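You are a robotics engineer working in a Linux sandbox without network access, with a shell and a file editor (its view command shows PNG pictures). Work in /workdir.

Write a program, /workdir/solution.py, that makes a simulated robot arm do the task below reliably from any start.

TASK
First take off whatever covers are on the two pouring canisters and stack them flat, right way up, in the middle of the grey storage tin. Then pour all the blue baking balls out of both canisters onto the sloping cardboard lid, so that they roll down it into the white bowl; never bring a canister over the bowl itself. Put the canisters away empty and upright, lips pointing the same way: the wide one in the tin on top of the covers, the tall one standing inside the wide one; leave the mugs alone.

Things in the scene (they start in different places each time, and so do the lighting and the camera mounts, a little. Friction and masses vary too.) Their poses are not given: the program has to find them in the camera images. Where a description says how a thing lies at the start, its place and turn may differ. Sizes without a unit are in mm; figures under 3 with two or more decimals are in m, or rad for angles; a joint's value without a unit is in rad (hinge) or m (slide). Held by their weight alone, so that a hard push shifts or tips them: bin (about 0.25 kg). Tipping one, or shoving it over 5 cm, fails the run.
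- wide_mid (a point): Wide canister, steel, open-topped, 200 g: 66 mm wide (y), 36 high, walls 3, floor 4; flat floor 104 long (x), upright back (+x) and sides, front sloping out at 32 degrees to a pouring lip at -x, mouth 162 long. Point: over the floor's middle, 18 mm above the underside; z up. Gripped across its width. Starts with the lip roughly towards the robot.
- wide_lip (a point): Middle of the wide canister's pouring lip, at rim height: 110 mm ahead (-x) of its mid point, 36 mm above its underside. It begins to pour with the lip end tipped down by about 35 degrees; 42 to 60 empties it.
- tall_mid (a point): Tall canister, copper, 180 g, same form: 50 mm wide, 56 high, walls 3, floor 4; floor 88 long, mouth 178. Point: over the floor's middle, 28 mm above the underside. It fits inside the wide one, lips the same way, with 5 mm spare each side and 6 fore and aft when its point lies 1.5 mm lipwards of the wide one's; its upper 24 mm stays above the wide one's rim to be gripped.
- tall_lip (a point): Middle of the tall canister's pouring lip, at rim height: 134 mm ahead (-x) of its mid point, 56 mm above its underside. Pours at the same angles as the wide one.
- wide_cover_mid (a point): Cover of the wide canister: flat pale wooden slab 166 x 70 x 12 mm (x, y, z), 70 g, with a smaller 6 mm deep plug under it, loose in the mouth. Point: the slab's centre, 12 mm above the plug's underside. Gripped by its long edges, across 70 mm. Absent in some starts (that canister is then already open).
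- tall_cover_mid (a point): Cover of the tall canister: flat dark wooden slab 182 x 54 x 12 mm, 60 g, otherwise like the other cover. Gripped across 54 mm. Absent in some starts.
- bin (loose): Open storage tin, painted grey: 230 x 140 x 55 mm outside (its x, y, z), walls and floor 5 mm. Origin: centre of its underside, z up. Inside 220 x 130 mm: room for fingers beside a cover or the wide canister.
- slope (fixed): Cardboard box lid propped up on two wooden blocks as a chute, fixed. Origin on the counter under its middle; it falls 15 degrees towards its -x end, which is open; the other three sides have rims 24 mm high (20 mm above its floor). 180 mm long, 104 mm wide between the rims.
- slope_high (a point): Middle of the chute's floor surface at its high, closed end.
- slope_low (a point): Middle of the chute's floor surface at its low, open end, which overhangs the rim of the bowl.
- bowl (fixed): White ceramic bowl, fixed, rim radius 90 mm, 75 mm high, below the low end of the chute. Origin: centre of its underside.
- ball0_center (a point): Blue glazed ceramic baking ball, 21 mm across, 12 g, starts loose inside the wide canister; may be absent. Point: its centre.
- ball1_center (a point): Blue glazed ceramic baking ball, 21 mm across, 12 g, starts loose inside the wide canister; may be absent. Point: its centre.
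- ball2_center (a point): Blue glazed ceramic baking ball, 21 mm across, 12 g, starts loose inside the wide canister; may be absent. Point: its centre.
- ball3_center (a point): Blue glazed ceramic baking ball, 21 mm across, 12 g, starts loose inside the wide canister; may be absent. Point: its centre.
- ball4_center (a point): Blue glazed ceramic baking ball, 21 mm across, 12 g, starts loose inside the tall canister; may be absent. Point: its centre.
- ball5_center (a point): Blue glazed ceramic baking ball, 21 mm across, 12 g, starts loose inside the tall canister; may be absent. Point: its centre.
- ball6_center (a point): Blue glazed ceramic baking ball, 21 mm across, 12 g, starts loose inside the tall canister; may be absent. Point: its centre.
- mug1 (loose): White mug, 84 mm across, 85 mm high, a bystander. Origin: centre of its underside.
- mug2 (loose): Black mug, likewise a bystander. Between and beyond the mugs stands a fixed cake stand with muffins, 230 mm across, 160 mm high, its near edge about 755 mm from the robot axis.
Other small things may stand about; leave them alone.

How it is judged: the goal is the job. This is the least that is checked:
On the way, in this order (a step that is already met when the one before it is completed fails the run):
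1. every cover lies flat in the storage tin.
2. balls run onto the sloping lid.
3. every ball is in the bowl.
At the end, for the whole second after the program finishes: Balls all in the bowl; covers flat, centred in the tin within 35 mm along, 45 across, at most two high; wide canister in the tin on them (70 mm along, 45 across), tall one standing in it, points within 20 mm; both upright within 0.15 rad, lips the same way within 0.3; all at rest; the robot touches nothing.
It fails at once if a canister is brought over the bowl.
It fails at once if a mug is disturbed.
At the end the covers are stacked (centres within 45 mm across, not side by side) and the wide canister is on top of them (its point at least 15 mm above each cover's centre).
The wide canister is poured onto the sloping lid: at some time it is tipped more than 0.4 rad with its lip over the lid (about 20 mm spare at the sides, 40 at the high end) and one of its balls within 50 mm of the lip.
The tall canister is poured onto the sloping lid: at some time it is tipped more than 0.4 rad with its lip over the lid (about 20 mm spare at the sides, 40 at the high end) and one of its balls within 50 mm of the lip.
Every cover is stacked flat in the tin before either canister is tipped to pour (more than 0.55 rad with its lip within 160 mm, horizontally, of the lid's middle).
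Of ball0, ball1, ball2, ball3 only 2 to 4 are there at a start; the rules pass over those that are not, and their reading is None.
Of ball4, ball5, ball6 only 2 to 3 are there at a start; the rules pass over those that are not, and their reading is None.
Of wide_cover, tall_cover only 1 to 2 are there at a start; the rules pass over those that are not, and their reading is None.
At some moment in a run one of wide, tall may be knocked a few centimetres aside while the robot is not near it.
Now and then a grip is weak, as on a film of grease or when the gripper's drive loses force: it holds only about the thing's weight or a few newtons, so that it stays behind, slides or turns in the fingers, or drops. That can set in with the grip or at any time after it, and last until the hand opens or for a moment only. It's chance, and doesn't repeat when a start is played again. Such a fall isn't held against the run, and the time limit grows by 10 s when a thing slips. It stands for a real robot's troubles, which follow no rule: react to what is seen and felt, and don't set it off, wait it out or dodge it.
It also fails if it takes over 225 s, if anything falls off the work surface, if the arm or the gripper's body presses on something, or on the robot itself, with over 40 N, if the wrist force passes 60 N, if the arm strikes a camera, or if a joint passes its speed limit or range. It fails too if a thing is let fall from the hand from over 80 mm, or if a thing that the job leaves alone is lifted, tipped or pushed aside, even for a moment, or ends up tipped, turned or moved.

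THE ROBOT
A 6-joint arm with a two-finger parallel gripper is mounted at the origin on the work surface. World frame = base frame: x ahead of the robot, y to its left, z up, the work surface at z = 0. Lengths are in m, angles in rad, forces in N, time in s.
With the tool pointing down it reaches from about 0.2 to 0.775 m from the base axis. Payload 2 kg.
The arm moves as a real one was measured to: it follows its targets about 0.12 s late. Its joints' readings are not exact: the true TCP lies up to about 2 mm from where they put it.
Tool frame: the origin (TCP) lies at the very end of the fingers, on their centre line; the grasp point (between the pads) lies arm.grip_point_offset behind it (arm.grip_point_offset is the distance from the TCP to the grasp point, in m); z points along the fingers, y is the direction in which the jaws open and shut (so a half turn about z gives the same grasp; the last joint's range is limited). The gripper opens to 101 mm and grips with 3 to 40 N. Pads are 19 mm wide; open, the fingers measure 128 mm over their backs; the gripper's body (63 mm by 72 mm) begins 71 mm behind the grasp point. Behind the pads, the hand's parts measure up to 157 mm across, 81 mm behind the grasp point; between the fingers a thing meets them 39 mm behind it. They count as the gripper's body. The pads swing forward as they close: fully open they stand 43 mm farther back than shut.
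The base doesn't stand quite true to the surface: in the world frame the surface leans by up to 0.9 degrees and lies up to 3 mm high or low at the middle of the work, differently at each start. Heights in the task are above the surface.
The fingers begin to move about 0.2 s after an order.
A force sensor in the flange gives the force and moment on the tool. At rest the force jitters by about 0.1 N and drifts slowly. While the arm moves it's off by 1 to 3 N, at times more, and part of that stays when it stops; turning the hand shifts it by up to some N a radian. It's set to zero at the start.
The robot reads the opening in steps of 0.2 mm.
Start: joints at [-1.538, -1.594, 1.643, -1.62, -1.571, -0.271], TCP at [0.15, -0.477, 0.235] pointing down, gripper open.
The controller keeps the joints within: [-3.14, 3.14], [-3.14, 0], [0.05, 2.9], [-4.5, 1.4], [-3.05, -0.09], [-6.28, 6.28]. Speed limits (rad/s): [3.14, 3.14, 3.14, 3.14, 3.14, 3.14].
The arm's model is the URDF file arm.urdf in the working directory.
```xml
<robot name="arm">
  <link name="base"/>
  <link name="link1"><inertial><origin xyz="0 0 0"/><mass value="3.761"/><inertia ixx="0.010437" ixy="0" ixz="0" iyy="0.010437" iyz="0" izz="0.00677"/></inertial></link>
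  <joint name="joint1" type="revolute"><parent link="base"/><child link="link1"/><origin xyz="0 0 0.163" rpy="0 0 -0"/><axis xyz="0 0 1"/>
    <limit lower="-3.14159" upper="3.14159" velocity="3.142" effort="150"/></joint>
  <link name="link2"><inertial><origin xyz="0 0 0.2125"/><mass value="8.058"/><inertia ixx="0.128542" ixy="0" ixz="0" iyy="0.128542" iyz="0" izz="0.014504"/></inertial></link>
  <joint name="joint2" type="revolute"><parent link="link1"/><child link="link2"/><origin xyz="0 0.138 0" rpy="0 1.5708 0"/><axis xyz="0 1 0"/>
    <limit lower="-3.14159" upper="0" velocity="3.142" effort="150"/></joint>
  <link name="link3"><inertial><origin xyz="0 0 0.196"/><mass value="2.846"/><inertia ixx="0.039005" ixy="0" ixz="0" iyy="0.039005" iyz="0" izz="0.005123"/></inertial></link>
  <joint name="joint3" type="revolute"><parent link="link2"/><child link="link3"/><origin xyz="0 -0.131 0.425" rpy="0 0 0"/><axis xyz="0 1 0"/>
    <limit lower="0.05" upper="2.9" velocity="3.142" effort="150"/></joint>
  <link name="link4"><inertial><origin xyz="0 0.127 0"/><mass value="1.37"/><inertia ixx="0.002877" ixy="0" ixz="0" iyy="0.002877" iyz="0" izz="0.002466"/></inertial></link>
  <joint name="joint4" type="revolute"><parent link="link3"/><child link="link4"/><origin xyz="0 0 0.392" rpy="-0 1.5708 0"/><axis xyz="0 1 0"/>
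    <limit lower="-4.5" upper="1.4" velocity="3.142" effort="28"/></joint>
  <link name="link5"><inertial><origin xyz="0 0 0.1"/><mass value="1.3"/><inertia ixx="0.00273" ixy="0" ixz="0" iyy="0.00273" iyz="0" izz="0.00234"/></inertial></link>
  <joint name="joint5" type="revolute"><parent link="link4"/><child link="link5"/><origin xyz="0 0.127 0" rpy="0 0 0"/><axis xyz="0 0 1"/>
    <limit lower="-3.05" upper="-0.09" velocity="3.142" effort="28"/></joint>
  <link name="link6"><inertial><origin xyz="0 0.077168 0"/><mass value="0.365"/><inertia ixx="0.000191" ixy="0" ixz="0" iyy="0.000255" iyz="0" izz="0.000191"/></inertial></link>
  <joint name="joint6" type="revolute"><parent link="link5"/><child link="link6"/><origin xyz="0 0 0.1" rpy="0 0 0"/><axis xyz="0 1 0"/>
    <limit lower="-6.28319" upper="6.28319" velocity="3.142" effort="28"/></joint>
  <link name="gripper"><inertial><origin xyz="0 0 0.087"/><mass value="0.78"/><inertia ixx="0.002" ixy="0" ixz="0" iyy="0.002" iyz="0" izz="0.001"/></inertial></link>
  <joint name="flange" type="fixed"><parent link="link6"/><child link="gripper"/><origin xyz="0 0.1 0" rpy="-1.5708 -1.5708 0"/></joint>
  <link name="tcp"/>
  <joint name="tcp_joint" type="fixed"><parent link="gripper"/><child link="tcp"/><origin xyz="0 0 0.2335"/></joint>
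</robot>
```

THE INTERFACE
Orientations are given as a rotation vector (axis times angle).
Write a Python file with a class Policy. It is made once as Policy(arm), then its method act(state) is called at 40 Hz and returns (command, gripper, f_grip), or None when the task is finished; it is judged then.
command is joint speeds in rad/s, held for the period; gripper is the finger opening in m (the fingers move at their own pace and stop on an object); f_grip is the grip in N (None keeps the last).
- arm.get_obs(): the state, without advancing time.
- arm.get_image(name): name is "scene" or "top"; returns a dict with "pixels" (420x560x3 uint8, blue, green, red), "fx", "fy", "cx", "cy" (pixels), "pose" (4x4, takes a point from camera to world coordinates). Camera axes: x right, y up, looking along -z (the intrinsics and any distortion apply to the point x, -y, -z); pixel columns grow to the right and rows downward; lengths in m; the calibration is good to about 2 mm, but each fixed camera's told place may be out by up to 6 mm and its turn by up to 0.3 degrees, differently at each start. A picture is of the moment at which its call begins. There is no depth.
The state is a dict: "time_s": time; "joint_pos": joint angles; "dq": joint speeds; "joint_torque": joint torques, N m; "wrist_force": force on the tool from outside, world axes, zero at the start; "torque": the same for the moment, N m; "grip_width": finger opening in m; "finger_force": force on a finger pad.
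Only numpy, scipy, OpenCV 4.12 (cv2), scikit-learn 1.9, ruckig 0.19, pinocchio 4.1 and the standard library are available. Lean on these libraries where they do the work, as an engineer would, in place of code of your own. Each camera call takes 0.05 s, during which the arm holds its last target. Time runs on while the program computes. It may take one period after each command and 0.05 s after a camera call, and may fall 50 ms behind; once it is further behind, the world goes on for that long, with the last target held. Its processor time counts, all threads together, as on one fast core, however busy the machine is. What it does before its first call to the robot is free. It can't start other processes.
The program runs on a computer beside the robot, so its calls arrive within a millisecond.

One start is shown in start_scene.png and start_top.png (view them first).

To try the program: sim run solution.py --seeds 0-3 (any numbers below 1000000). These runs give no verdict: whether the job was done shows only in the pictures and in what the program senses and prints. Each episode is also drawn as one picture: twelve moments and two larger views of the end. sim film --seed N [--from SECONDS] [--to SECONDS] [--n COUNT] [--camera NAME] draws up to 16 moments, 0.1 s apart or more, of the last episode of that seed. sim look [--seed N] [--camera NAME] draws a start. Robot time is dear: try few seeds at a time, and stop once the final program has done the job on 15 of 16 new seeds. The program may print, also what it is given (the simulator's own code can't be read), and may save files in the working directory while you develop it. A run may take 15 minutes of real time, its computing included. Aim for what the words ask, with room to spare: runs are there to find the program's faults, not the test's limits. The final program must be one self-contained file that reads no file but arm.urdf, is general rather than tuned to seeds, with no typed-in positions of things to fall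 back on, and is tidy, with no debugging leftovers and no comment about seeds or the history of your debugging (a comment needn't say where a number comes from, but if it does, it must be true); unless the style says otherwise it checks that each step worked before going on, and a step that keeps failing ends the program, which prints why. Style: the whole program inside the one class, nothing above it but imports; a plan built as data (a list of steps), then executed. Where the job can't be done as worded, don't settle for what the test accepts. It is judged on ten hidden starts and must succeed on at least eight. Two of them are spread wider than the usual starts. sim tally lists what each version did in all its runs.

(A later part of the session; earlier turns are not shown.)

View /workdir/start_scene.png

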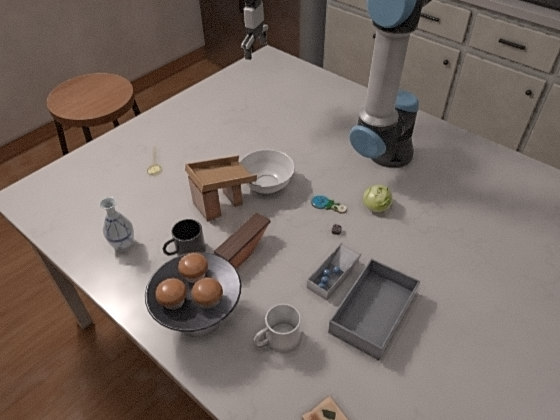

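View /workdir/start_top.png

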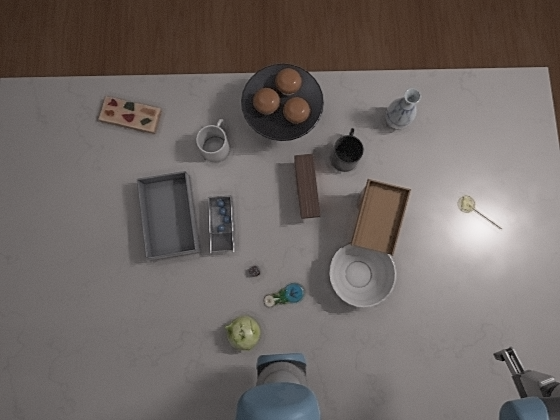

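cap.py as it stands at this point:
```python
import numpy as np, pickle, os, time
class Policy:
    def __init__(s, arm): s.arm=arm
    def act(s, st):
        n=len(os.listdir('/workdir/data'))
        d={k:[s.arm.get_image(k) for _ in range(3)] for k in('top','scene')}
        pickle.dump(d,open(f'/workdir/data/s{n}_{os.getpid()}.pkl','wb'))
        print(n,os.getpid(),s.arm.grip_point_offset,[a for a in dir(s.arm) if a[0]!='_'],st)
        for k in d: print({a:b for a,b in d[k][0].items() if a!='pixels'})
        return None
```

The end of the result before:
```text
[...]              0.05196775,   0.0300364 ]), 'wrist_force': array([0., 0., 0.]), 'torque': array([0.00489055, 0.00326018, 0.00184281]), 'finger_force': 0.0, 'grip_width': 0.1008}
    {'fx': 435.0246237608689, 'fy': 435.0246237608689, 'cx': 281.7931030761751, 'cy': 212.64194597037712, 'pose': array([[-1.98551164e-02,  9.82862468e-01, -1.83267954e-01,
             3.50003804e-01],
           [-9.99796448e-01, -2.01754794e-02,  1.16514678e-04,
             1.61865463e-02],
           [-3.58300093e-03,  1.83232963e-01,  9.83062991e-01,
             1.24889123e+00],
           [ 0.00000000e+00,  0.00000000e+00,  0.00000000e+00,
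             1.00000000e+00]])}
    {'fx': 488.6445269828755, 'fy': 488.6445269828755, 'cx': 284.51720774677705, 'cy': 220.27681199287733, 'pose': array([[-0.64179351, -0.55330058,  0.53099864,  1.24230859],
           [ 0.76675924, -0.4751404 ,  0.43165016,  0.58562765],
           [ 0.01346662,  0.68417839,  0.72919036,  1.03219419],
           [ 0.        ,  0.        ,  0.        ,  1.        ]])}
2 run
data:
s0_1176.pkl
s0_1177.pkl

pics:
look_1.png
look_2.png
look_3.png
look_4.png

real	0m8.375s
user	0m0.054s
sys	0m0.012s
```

```bash
cd /workdir; mv data/s0_1176.pkl data/0.pkl; mv data/s0_1177.pkl data/1.pkl; cat > cap.py <<'E'
import numpy as np, pickle, os, time
class Policy:
    def __init__(s, arm): s.arm=arm
    def act(s, st):
        d={k:[s.arm.get_image(k) for _ in range(3)] for k in('top','scene')}
        pickle.dump(d,open(f'/workdir/data/p{os.getpid()}.pkl','wb'))
        print('PID',os.getpid())
        return None
E
sim run cap.py --seeds 2-23 > o.txt; python3 - <<'E'
import re,os,pickle,cv2,numpy as np
for s,p in re.findall(r'seed (\d+):.*?PID (\d+)',open('o.txt').read(),re.S): os.rename(f'data/p{p}.pkl',f'data/{s}.pkl')
D=[pickle.load(open(f'data/{i}.pkl','rb')) for i in range(24)]
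print(np.std(D[0]['top'][0]['pixels'].astype(float)-D[0]['top'][1]['pixels']))
for k in('top','scene'):
  for j in range(2):
    im=[d[k][0]['pixels'] for d in D[j*12:j*12+12]]
    cv2.imwrite(f'm_{k}{j}.png',np.vstack([np.hstack(im[i*3:i*3+3]) for i in range(4)]))
E
```

View /workdir/m_top0.png

View /workdir/m_top1.png

View /workdir/m_scene0.png

```text
2.695602175184734
```

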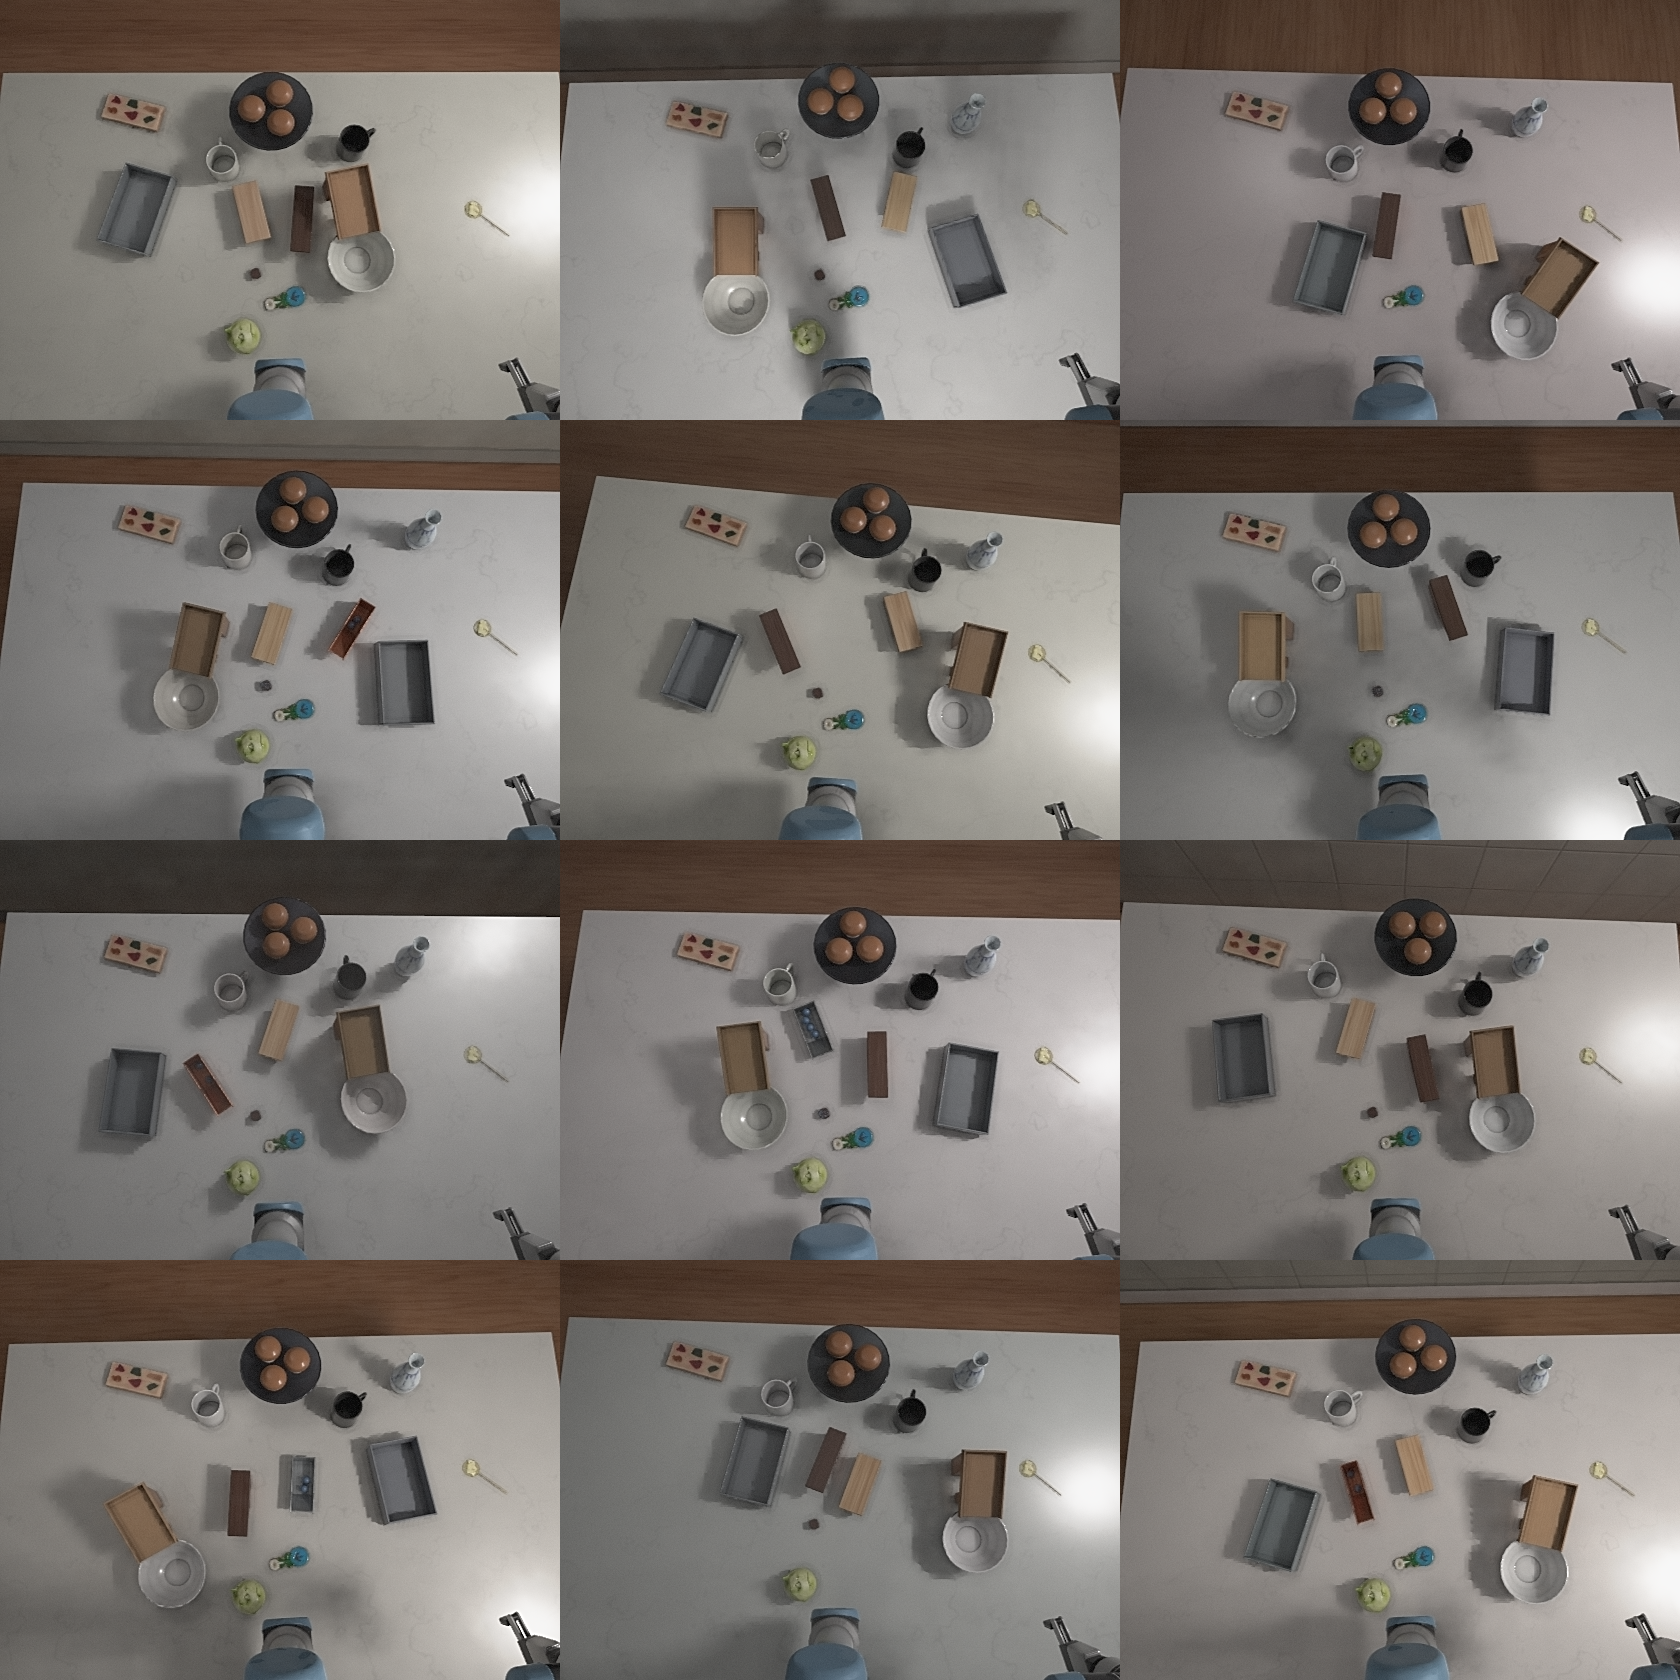

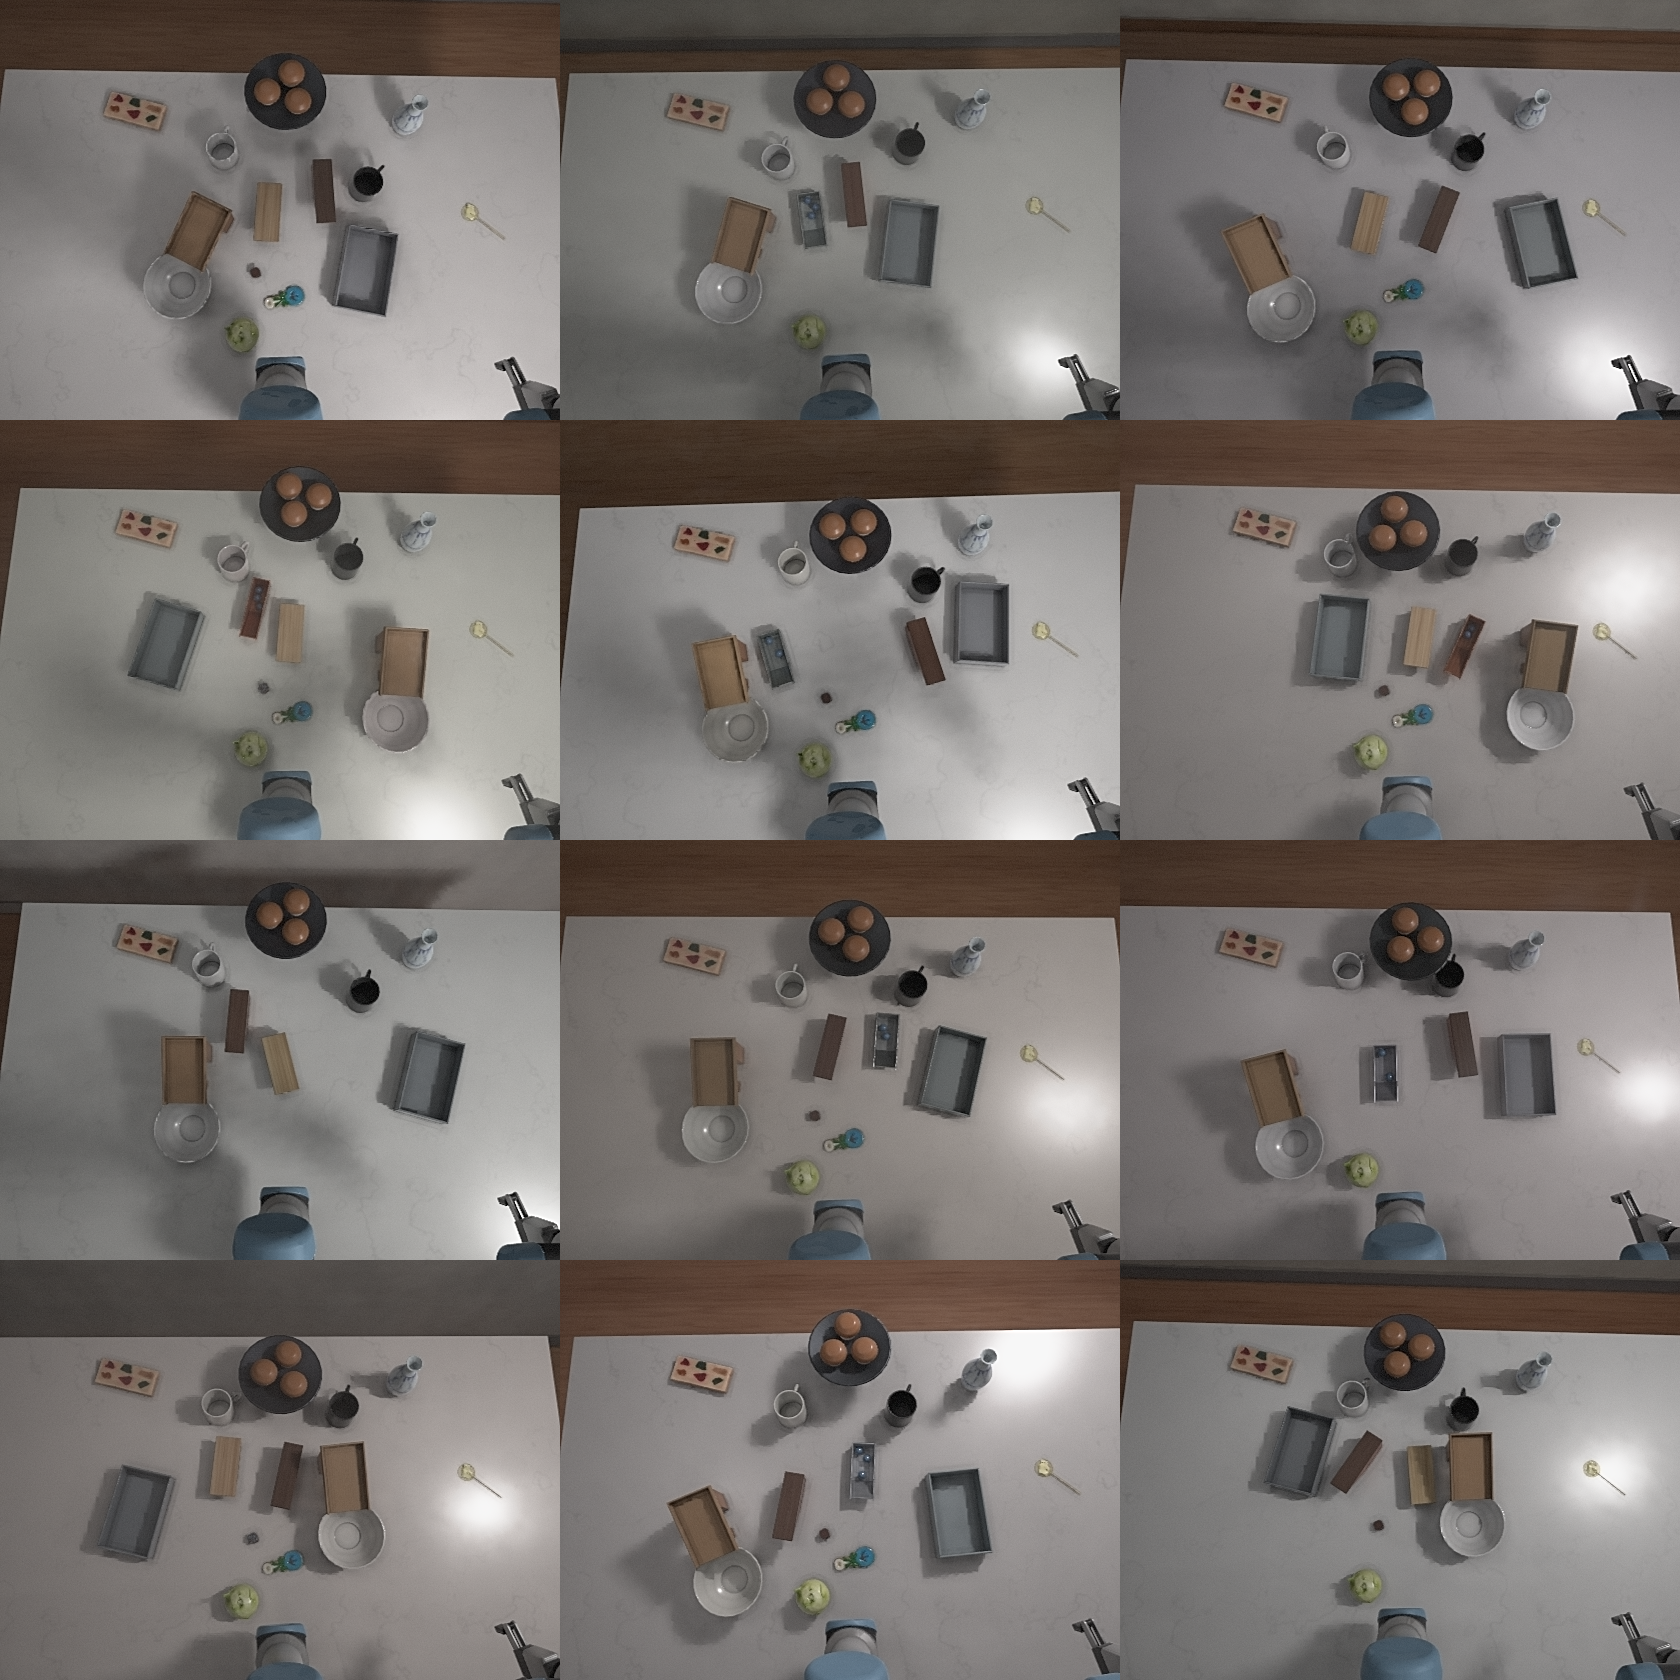

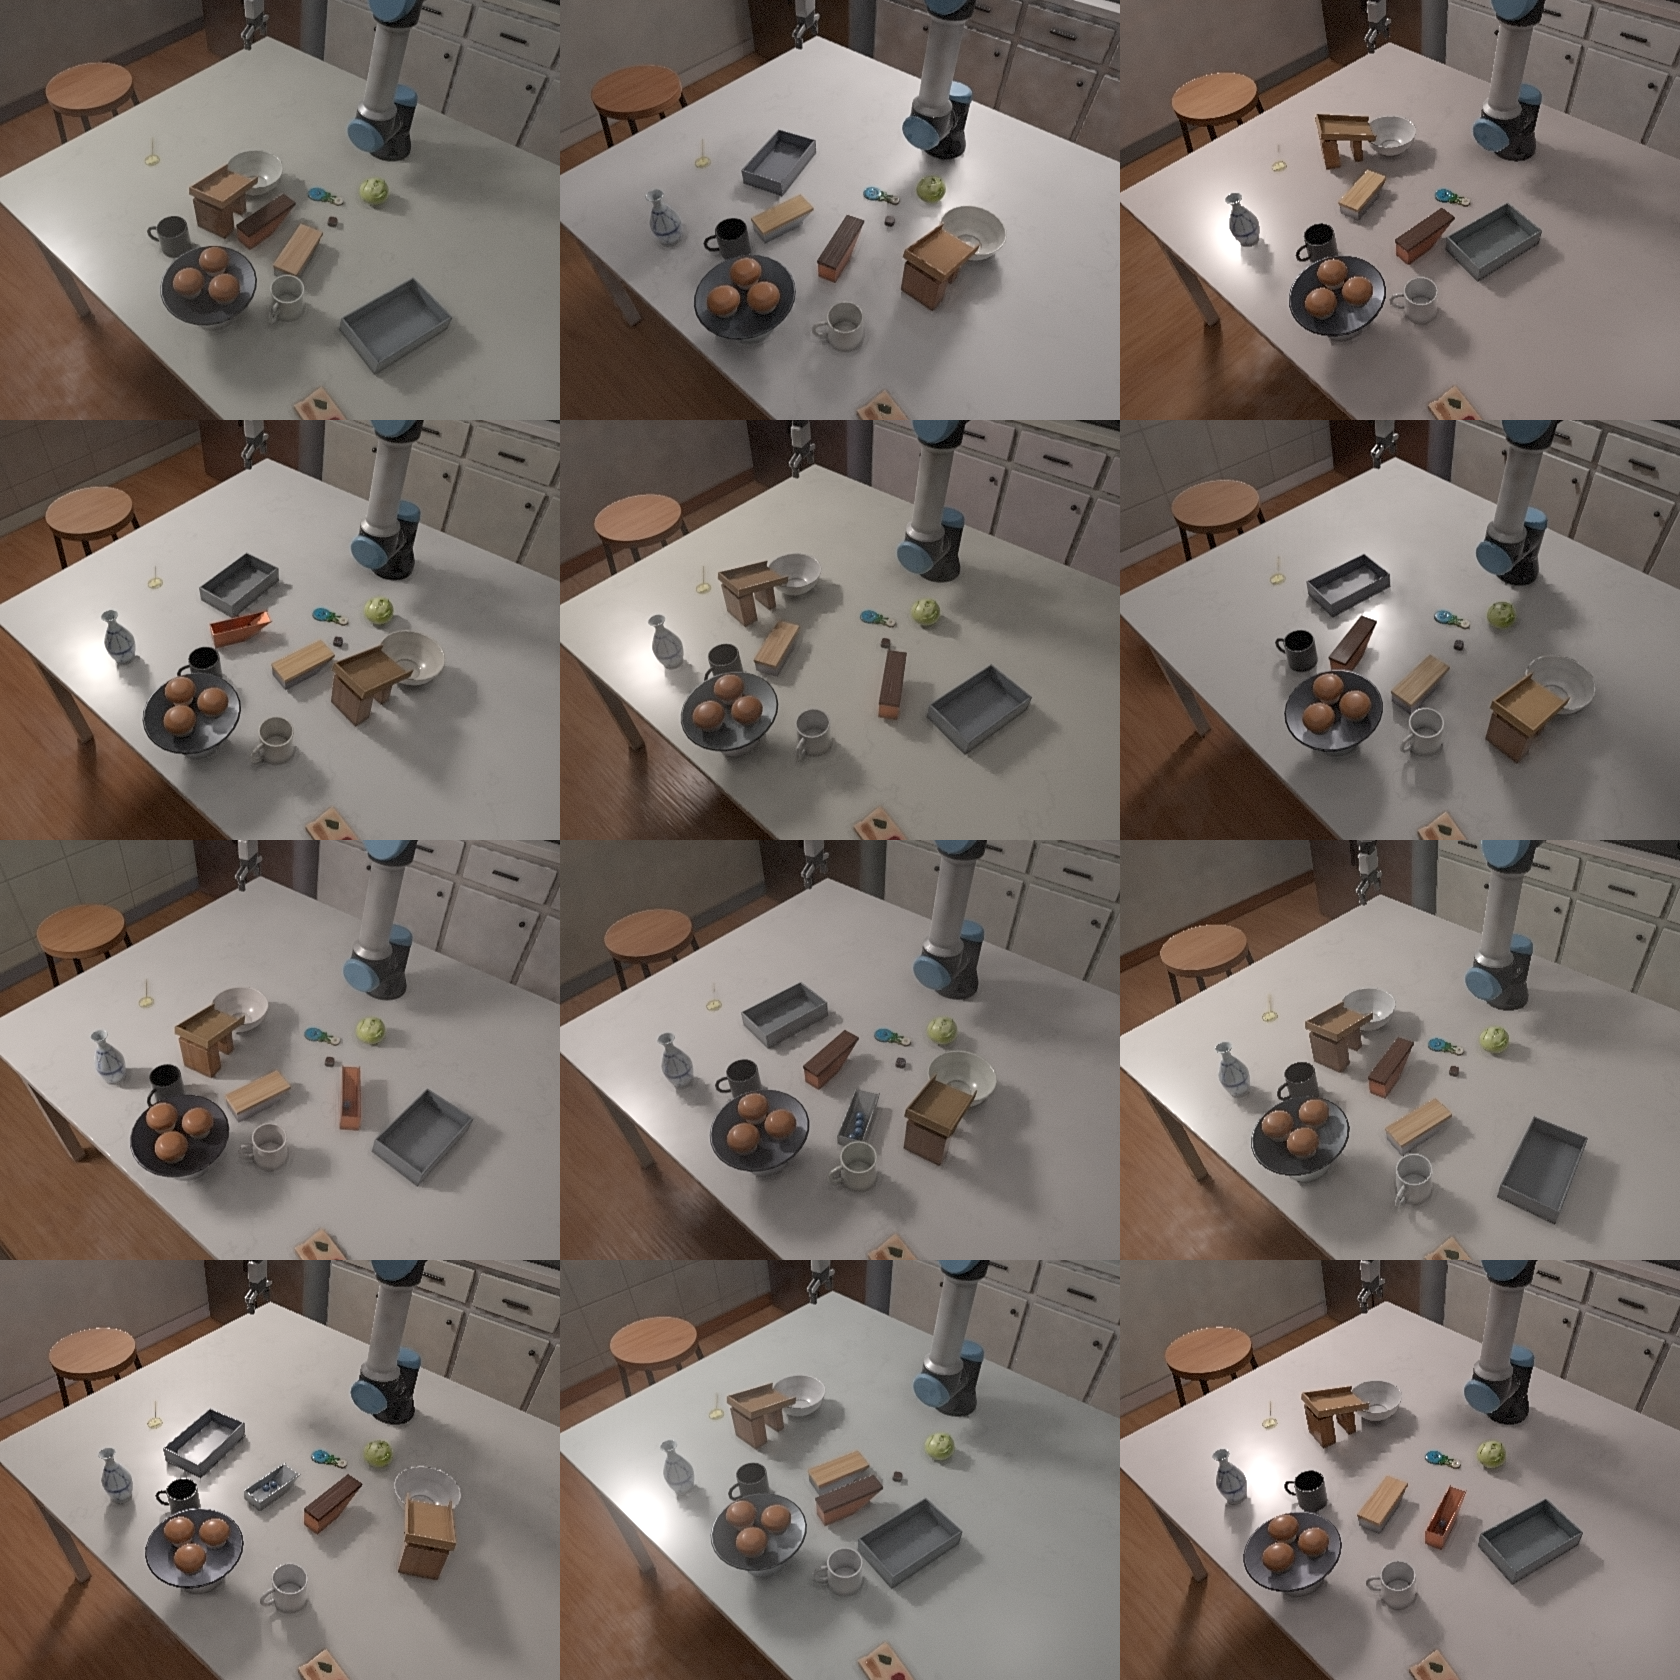

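```bash
cd /workdir; cat > exp1.py <<'E'
import numpy as np, pickle, pinocchio as pin
from scipy.spatial.transform import Rotation as Ro
class Policy:
    def __init__(s, arm):
        s.arm=arm; s.m=pin.buildModelFromUrdf('arm.urdf'); s.d=s.m.createData(); s.f=s.m.getFrameId('tcp'); s.g=None; s.w=0.101; s.log=[]
    def fk(s,q):
        pin.framesForwardKinematics(s.m,s.d,q); return s.d.oMf[s.f].homogeneous.copy()
    def ik(s,T,q):
        q=q.copy()
        for i in range(20):
            C=s.fk(q); e=np.r_[T[:3,3]-C[:3,3],pin.log3(T[:3,:3]@C[:3,:3].T)]
            if np.abs(e).max()<1e-6: break
            q+=np.linalg.solve(pin.computeFrameJacobian(s.m,s.d,q,s.f,pin.LOCAL_WORLD_ALIGNED),e)
        return q
    def T(s,p,yaw=0,pitch=0):
        T=np.eye(4); T[:3,3]=p; T[:3,:3]=Ro.from_euler('ZY',[yaw,pitch]).as_matrix()@s.R0; return T
    def go(s,T):
        q=s.ik(T,s.q); v=(q-s.q)*40; s.q=q; return v
    def move(s,T,t):
        A=s.fk(s.q); r=pin.log3(T[:3,:3]@A[:3,:3].T); n=int(t*40)
        for i in range(1,n+1):
            u=i/n; u=u**3*(10-15*u+6*u*u); B=np.eye(4); B[:3,3]=A[:3,3]*(1-u)+u*T[:3,3]; B[:3,:3]=pin.exp3(r*u)@A[:3,:3]
            yield s.go(B)
    def wait(s,t):
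        for i in range(int(t*40)): yield np.zeros(6)
    def run(s):
        s.q=s.s['joint_pos'].copy(); print(s.fk(s.q))
        s.R0=np.diag([1.,-1,-1]) if s.fk(s.q)[0,0]>0 else np.diag([-1.,1,-1]); print(s.R0)
        for w in (0.101,0.09,0.08,0.07,0.054,0.03,0):
            s.w=w; b=.0512-np.sqrt(.0512**2-w*w/4)
            yield from s.move(s.T([.2,-.45,.05]),1.2 if w>.1 else .5); yield from s.wait(.6)
            z=.012-b; 
            if w>.1: z=.02
            yield from s.move(s.T([.2,-.45,z]),.7); yield from s.wait(.3)
            f0=s.s['wrist_force'][2]; L=[]
            while s.s['wrist_force'][2]-f0<3:
                z-=.01/40; yield s.go(s.T([.2,-.45,z])); L.append((round(s.fk(s.s['joint_pos'])[2,3]*1000,2),round(s.s['wrist_force'][2]-f0,1)))
            for i in range(8):
                yield np.zeros(6); L.append((round(s.fk(s.s['joint_pos'])[2,3]*1000,2),round(s.s['wrist_force'][2]-f0,1)))
            print(w,s.s['grip_width'],np.array(L[-13:]).T.tolist())
            yield from s.move(s.T([.2,-.45,.05]),.6)
        ims=[]
        yield from s.move(s.T([.3,-.4,.25]),1.5)
        for w,p,y,pi in [(0,[.55,0,.2],0,-1.0),(0,[.55,0,.2],-.6,-1.2),(0,[.6,0,.7],0,-1.57),(.05,[.6,0,.7],0,-1.57),(.07,[.6,0,.7],0,-1.57),(.085,[.6,0,.7],0,-1.57),(.101,[.6,0,.7],0,-1.57),(.08,[.5,0,.15],0,0)]:
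            s.w=w; T=s.T(p,y,pi)
            yield from s.move(T,2.5 if np.abs(T-s.fk(s.q)).max()>.01 else .5); yield from s.wait(.5)
            print(s.q.round(2),(s.q-s.s['joint_pos']).round(4))
            ims.append((s.fk(s.s['joint_pos']),s.s['grip_width'],s.arm.get_image('top'),s.arm.get_image('scene')))
        pickle.dump((ims,s.log),open('/workdir/exp1.pkl','wb'))
    def act(s,st):
        s.s=st; s.log.append(st)
        if s.g is None: s.g=s.run()
        v=next(s.g,None)
        return None if v is None else (v,s.w,20)
E
time sim run exp1.py --seeds 1; python3 - <<'E'
import pickle,cv2,numpy as np
ims,log=pickle.load(open('exp1.pkl','rb'))
out=[]
for T,w,*cs in ims:
    for c in cs:
        p=np.linalg.inv(c['pose'])@T@[0,0,-.04,1]; u=c['cx']+c['fx']*p[0]/-p[2]; v=c['cy']+c['fy']*p[1]/p[2]
        r=.12*c['fx']/-p[2]; k=200/r
        im=cv2.warpAffine(c['pixels'],np.array([[k,0,200-k*u],[0,k,200-k*v]]),(400,400),flags=cv2.INTER_CUBIC)
        p=np.linalg.inv(c['pose'])@T[:,3]; a=c['cx']+c['fx']*p[0]/-p[2]; b=c['cy']+c['fy']*p[1]/p[2]
        cv2.circle(im,(int(200+k*(a-u)),int(200+k*(b-v))),2,(0,0,255),-1); out.append(im)
out=[out[i] for i in (0,1,2,3,4,6,8,10,12,14,15)]+[out[0]*0]
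cv2.imwrite('v.png',np.vstack([np.hstack(out[i*4:i*4+4]) for i in range(3)]))
E
```

View /workdir/v.png

```text
seed 1: ran (51.65 s)
  peaks (forces smoothed over 0.04 s; joint_speed as a share of its limit): {'wrist_N': 33.77, 'joint_speed': 0.56}
  printed:
    [[ 2.99140709e-01 -9.54209011e-01 -7.29560167e-06  1.49576091e-01]
     [-9.54209011e-01 -2.99140709e-01  2.45313112e-06 -4.77094760e-01]
     [-4.52321127e-06  6.22769747e-06 -1.00000000e+00  2.34988731e-01]
     [ 0.00000000e+00  0.00000000e+00  0.00000000e+00  1.00000000e+00]]
    [[ 1.  0.  0.]
     [ 0. -1.  0.]
     [ 0.  0. -1.]]
    0.101 0.1008 [[-36.41, -36.66, -36.91, -37.16, -37.37, -37.45, -37.5, -37.54, -37.55, -37.56, -37.57, -37.57, -37.57], [0.5, 0.1, -0.0, 0.3, 11.4, 19.5, 24.3, 26.6, 27.9, 27.9, 28.2, 28.6, 28.4]]
    0.09 0.0902 [[-21.94, -22.19, -22.45, -22.7, -22.9, -23.01, -23.1, -23.15, -23.18, -23.19, -23.2, -23.21, -23.21], [-0.3, 0.3, 0.3, 0.4, 7.9, 14.1, 18.6, 21.2, 22.5, 23.0, 23.1, 23.4, 23.3]]
    0.08 0.08020000000000001 [[-14.41, -14.66, -14.9, -15.16, -15.33, -15.43, -15.5, -15.55, -15.57, -15.58, -15.58, -15.59, -15.59], [0.2, 0.4, 0.0, 0.9, 9.9, 16.2, 20.5, 23.4, 24.1, 24.5, 24.9, 25.0, 25.1]]
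    0.07 0.07 [[-8.75, -8.99, -9.24, -9.49, -9.73, -9.83, -9.9, -9.94, -9.96, -9.97, -9.98, -9.98, -9.98], [-0.2, -0.5, -0.2, -0.2, 6.1, 13.7, 18.1, 20.9, 22.3, 22.7, 22.7, 22.9, 22.5]]
    0.054 0.054 [[-2.36, -2.62, -2.86, -3.11, -3.33, -3.43, -3.49, -3.52, -3.54, -3.54, -3.55, -3.55, -3.55], [-0.0, -0.2, -0.2, -0.0, 7.6, 14.3, 18.7, 21.1, 22.2, 23.0, 23.1, 23.2, 23.2]]
    0.03 0.030000000000000002 [[3.59, 3.34, 3.09, 2.84, 2.61, 2.51, 2.46, 2.42, 2.42, 2.4, 2.41, 2.41, 2.4], [0.1, 0.0, 0.0, 0.0, 6.6, 13.2, 17.7, 21.0, 22.2, 22.7, 23.2, 23.3, 22.9]]
    0 0.0 [[6.59, 6.34, 6.08, 5.83, 5.6, 5.51, 5.46, 5.44, 5.43, 5.43, 5.43, 5.43, 5.42], [-0.3, -0.0, 0.2, 0.2, 6.8, 15.1, 20.0, 22.3, 23.8, 24.1, 24.4, 24.7, 24.7]]
    [-0.52 -1.82  2.6  -3.28 -1.14 -0.3 ] [ 0. -0.  0. -0.  0.  0.]
    [ 0.14 -1.37  2.45 -3.75 -2.25  0.32] [-0. -0. -0. -0. -0.  0.]
    [-0.53 -1.96  1.84 -3.03 -1.04 -0.  ] [-0.  0. -0.  0. -0.  0.]
    [-0.53 -1.96  1.84 -3.03 -1.04 -0.  ] [-0.  0.  0.  0. -0. -0.]
    [-0.53 -1.96  1.84 -3.03 -1.04 -0.  ] [-0.  0.  0.  0. -0. -0.]
    [-0.53 -1.96  1.84 -3.03 -1.04 -0.  ] [-0.  0.  0.  0. -0. -0.]
    [-0.53 -1.96  1.84 -3.03 -1.04 -0.  ] [-0.  0.  0.  0. -0.  0.]
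    [-0.27 -1.56  1.83 -1.84 -1.57 -0.27] [-0. -0.  0. -0. -0.  0.]
seed 1 drawn, picture: /workdir/pics/film_25_1.png
1 run

real	1m52.283s
user	0m0.049s
sys	0m0.014s
```

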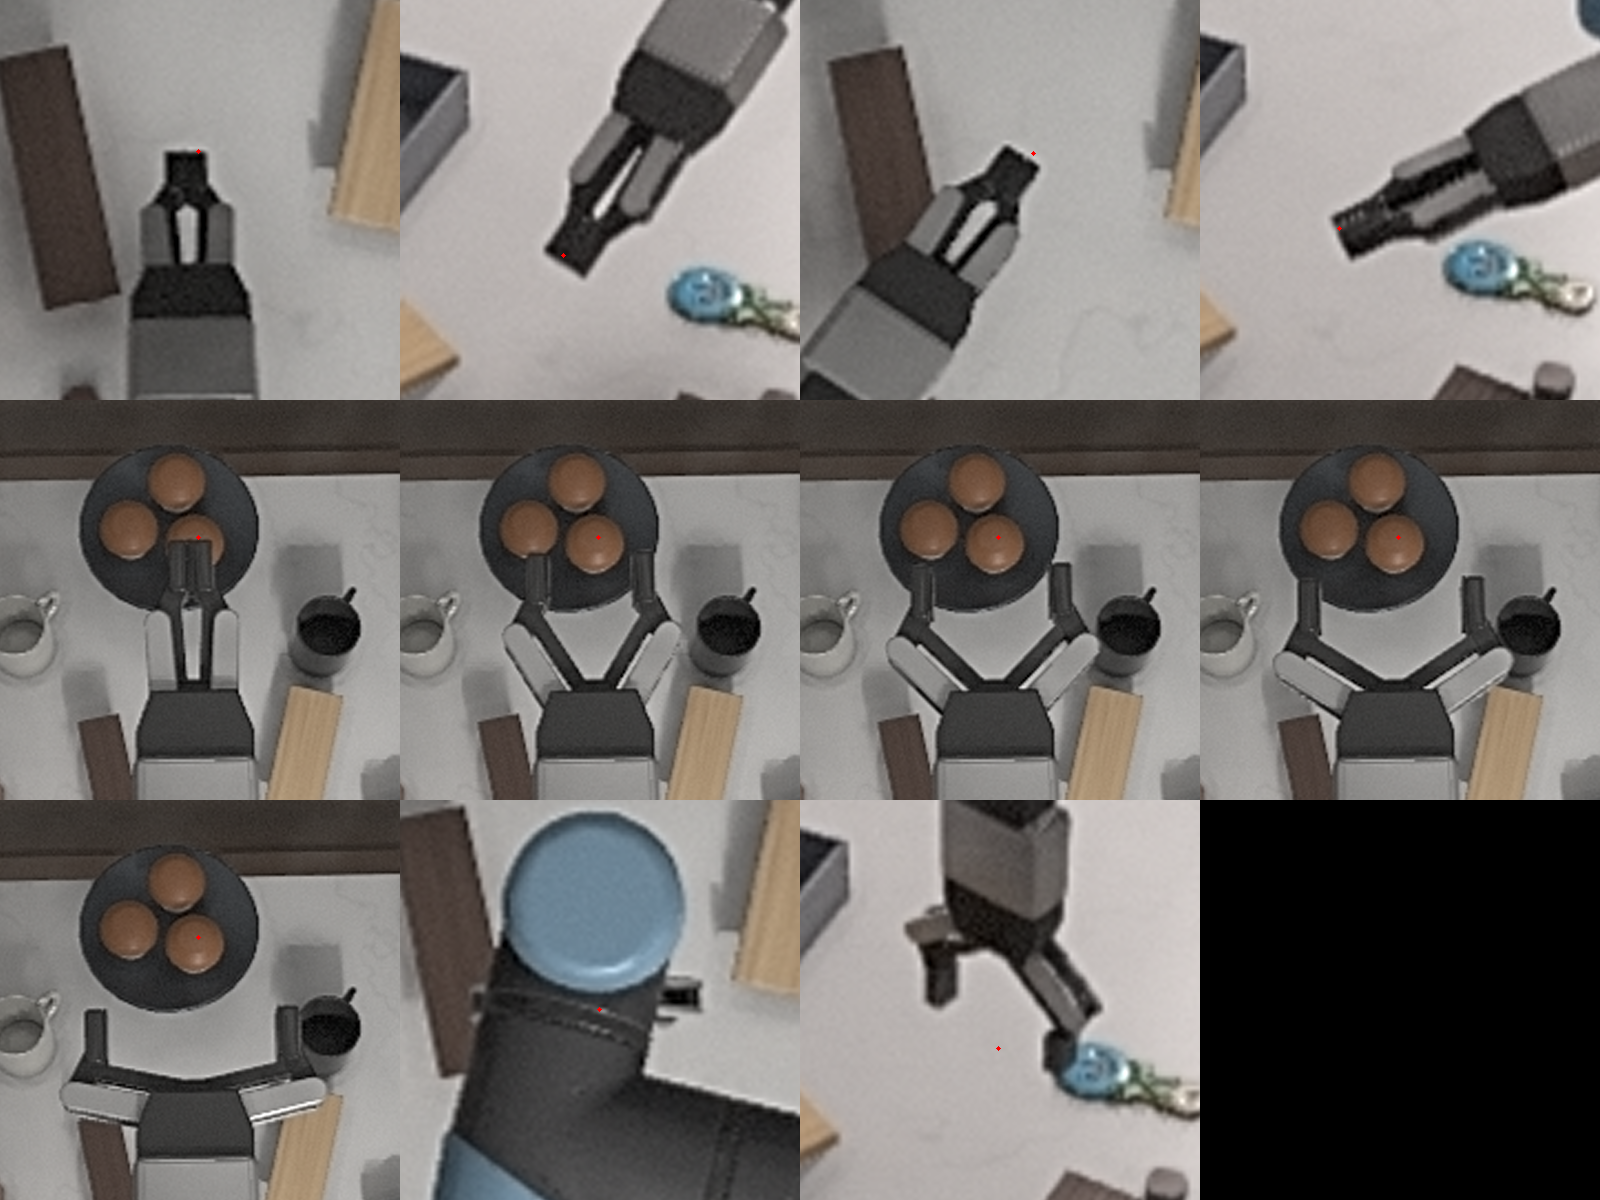

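```bash
cd /workdir; python3 - <<'E'
import pickle,cv2,numpy as np
L=[(0,'top',330,220),(0,'scene',250,205),(7,'top',215,220),(7,'scene',350,260),(23,'top',320,220),(23,'scene',250,205),(3,'top',370,230),(3,'scene',245,185),(3,'scene',380,255)]
out=[]
for s,k,u,v in L:
    d=pickle.load(open(f'data/{s}.pkl','rb')); im=np.mean([a['pixels'] for a in d[k]],0).astype(np.uint8)
    out.append(cv2.resize(im[v-70:v+70,u-70:u+70],None,fx=4,fy=4,interpolation=cv2.INTER_CUBIC))
cv2.imwrite('v.png',np.vstack([np.hstack(out[i*3:i*3+3]) for i in range(3)]))
ims,log=pickle.load(open('exp1.pkl','rb'))
for l in log[-1000::25]: print(round(l['time_s'],2),l['wrist_force'].round(2),l['torque'].round(3),np.abs(l['dq']).max().round(2),round(l['grip_width'],4))
E
```

View /workdir/v.png

```text
24.57 [ 1.67  5.83 -0.11] [ 0.032 -0.008  0.115] 0.36 0.054
25.2 [ 2.12  6.18 -0.18] [ 0.037 -0.005  0.111] 0.0 0.03
25.82 [ 2.12  6.01 -0.05] [ 0.035 -0.005  0.105] 0.0 0.03
26.45 [ 1.52  6.29 -0.34] [ 0.036 -0.014  0.107] 0.12 0.03
27.07 [2.15 6.67 0.3 ] [ 0.028 -0.012  0.112] 0.03 0.03
27.7 [ 0.1  16.35 22.55] [2.972 0.748 0.027] 0.01 0.03
28.32 [2.53 5.37 0.62] [ 0.033 -0.002  0.107] 0.28 0.03
28.95 [ 2.07  6.41 -0.25] [ 0.034 -0.008  0.108] 0.0 -0.0
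29.57 [ 2.11  6.28 -0.01] [ 0.031 -0.006  0.113] 0.0 -0.0
30.2 [ 1.81  6.55 -0.55] [ 0.024 -0.017  0.115] 0.08 -0.0
30.82 [2.27 6.48 0.2 ] [ 0.026 -0.02   0.111] 0.03 -0.0
31.45 [-0.66 16.75 25.18] [3.604 0.877 0.065] 0.0 0.0
32.08 [ 1.59  6.41 -0.28] [ 0.03  -0.003  0.109] 0.1 -0.0
32.7 [ 1.38  5.99 -0.48] [0.011 0.016 0.112] 0.57 -0.0
33.33 [2.24 5.67 1.95] [ 0.049 -0.057  0.112] 0.31 -0.0
33.95 [ 1.8   4.92 -0.13] [-0.025  0.022  0.104] 0.14 -0.0
34.58 [0.24 4.81 2.54] [-0.043  0.436  0.091] 0.7 -0.0
35.2 [-2.71  4.53  1.37] [-0.018  1.085  0.104] 1.57 -0.0
35.83 [-3.33  7.2   2.28] [-0.045  1.385  0.114] 0.61 -0.0
36.45 [-4.36  5.99  2.8 ] [-0.065  1.391  0.051] 0.0 -0.0
37.17 [-3.81  6.24  2.72] [-0.04   1.402  0.046] 0.23 -0.0
37.8 [-3.88  6.71  3.01] [0.245 1.419 0.028] 0.83 -0.0
38.42 [-3.69  7.17  2.56] [0.648 1.364 0.01 ] 0.65 -0.0
39.05 [-3.83  6.94  2.08] [ 0.822  1.286 -0.   ] 0.07 -0.0
39.77 [-3.81  6.96  2.81] [ 0.819  1.279 -0.007] 0.0 -0.0
40.4 [-3.75  6.51  2.18] [8.050e-01 1.383e+00 1.000e-03] 0.45 -0.0
41.02 [-4.85  9.17  2.15] [0.453 1.539 0.006] 0.93 -0.0
41.65 [-7.44  7.1  -0.3 ] [ 0.041  1.552 -0.022] 0.66 -0.0
42.27 [-6.98  6.25  1.75] [-0.094  1.602 -0.012] 0.02 0.0
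43.0 [-7.22  6.28  0.95] [-0.096  1.622 -0.004] 0.0 0.0
43.62 [-7.43  6.5   1.07] [-0.103  1.612 -0.002] 0.0 0.05
44.35 [-7.62  6.36  0.81] [-0.095  1.606 -0.004] 0.0 0.07
45.08 [-7.29  6.47  0.84] [-0.091  1.601 -0.003] 0.0 0.07
45.7 [-7.42  6.    1.32] [-0.093  1.596 -0.002] 0.0 0.085
46.42 [-7.21  6.72  0.77] [-9.800e-02  1.583e+00 -1.000e-03] 0.0 0.092
47.05 [-7.4   6.04  0.98] [-0.089  1.578 -0.004] 0.0 0.1008
47.77 [-7.3   8.39  3.25] [-9.800e-02  1.545e+00  1.000e-03] 0.48 0.08
48.4 [-4.45  7.94  2.95] [-0.078  1.38   0.067] 1.02 0.08
49.02 [1.99 5.34 2.15] [-0.01   0.536  0.113] 0.56 0.08
49.65 [ 1.    5.73 -0.26] [ 0.026 -0.023  0.11 ] 0.09 0.08
```

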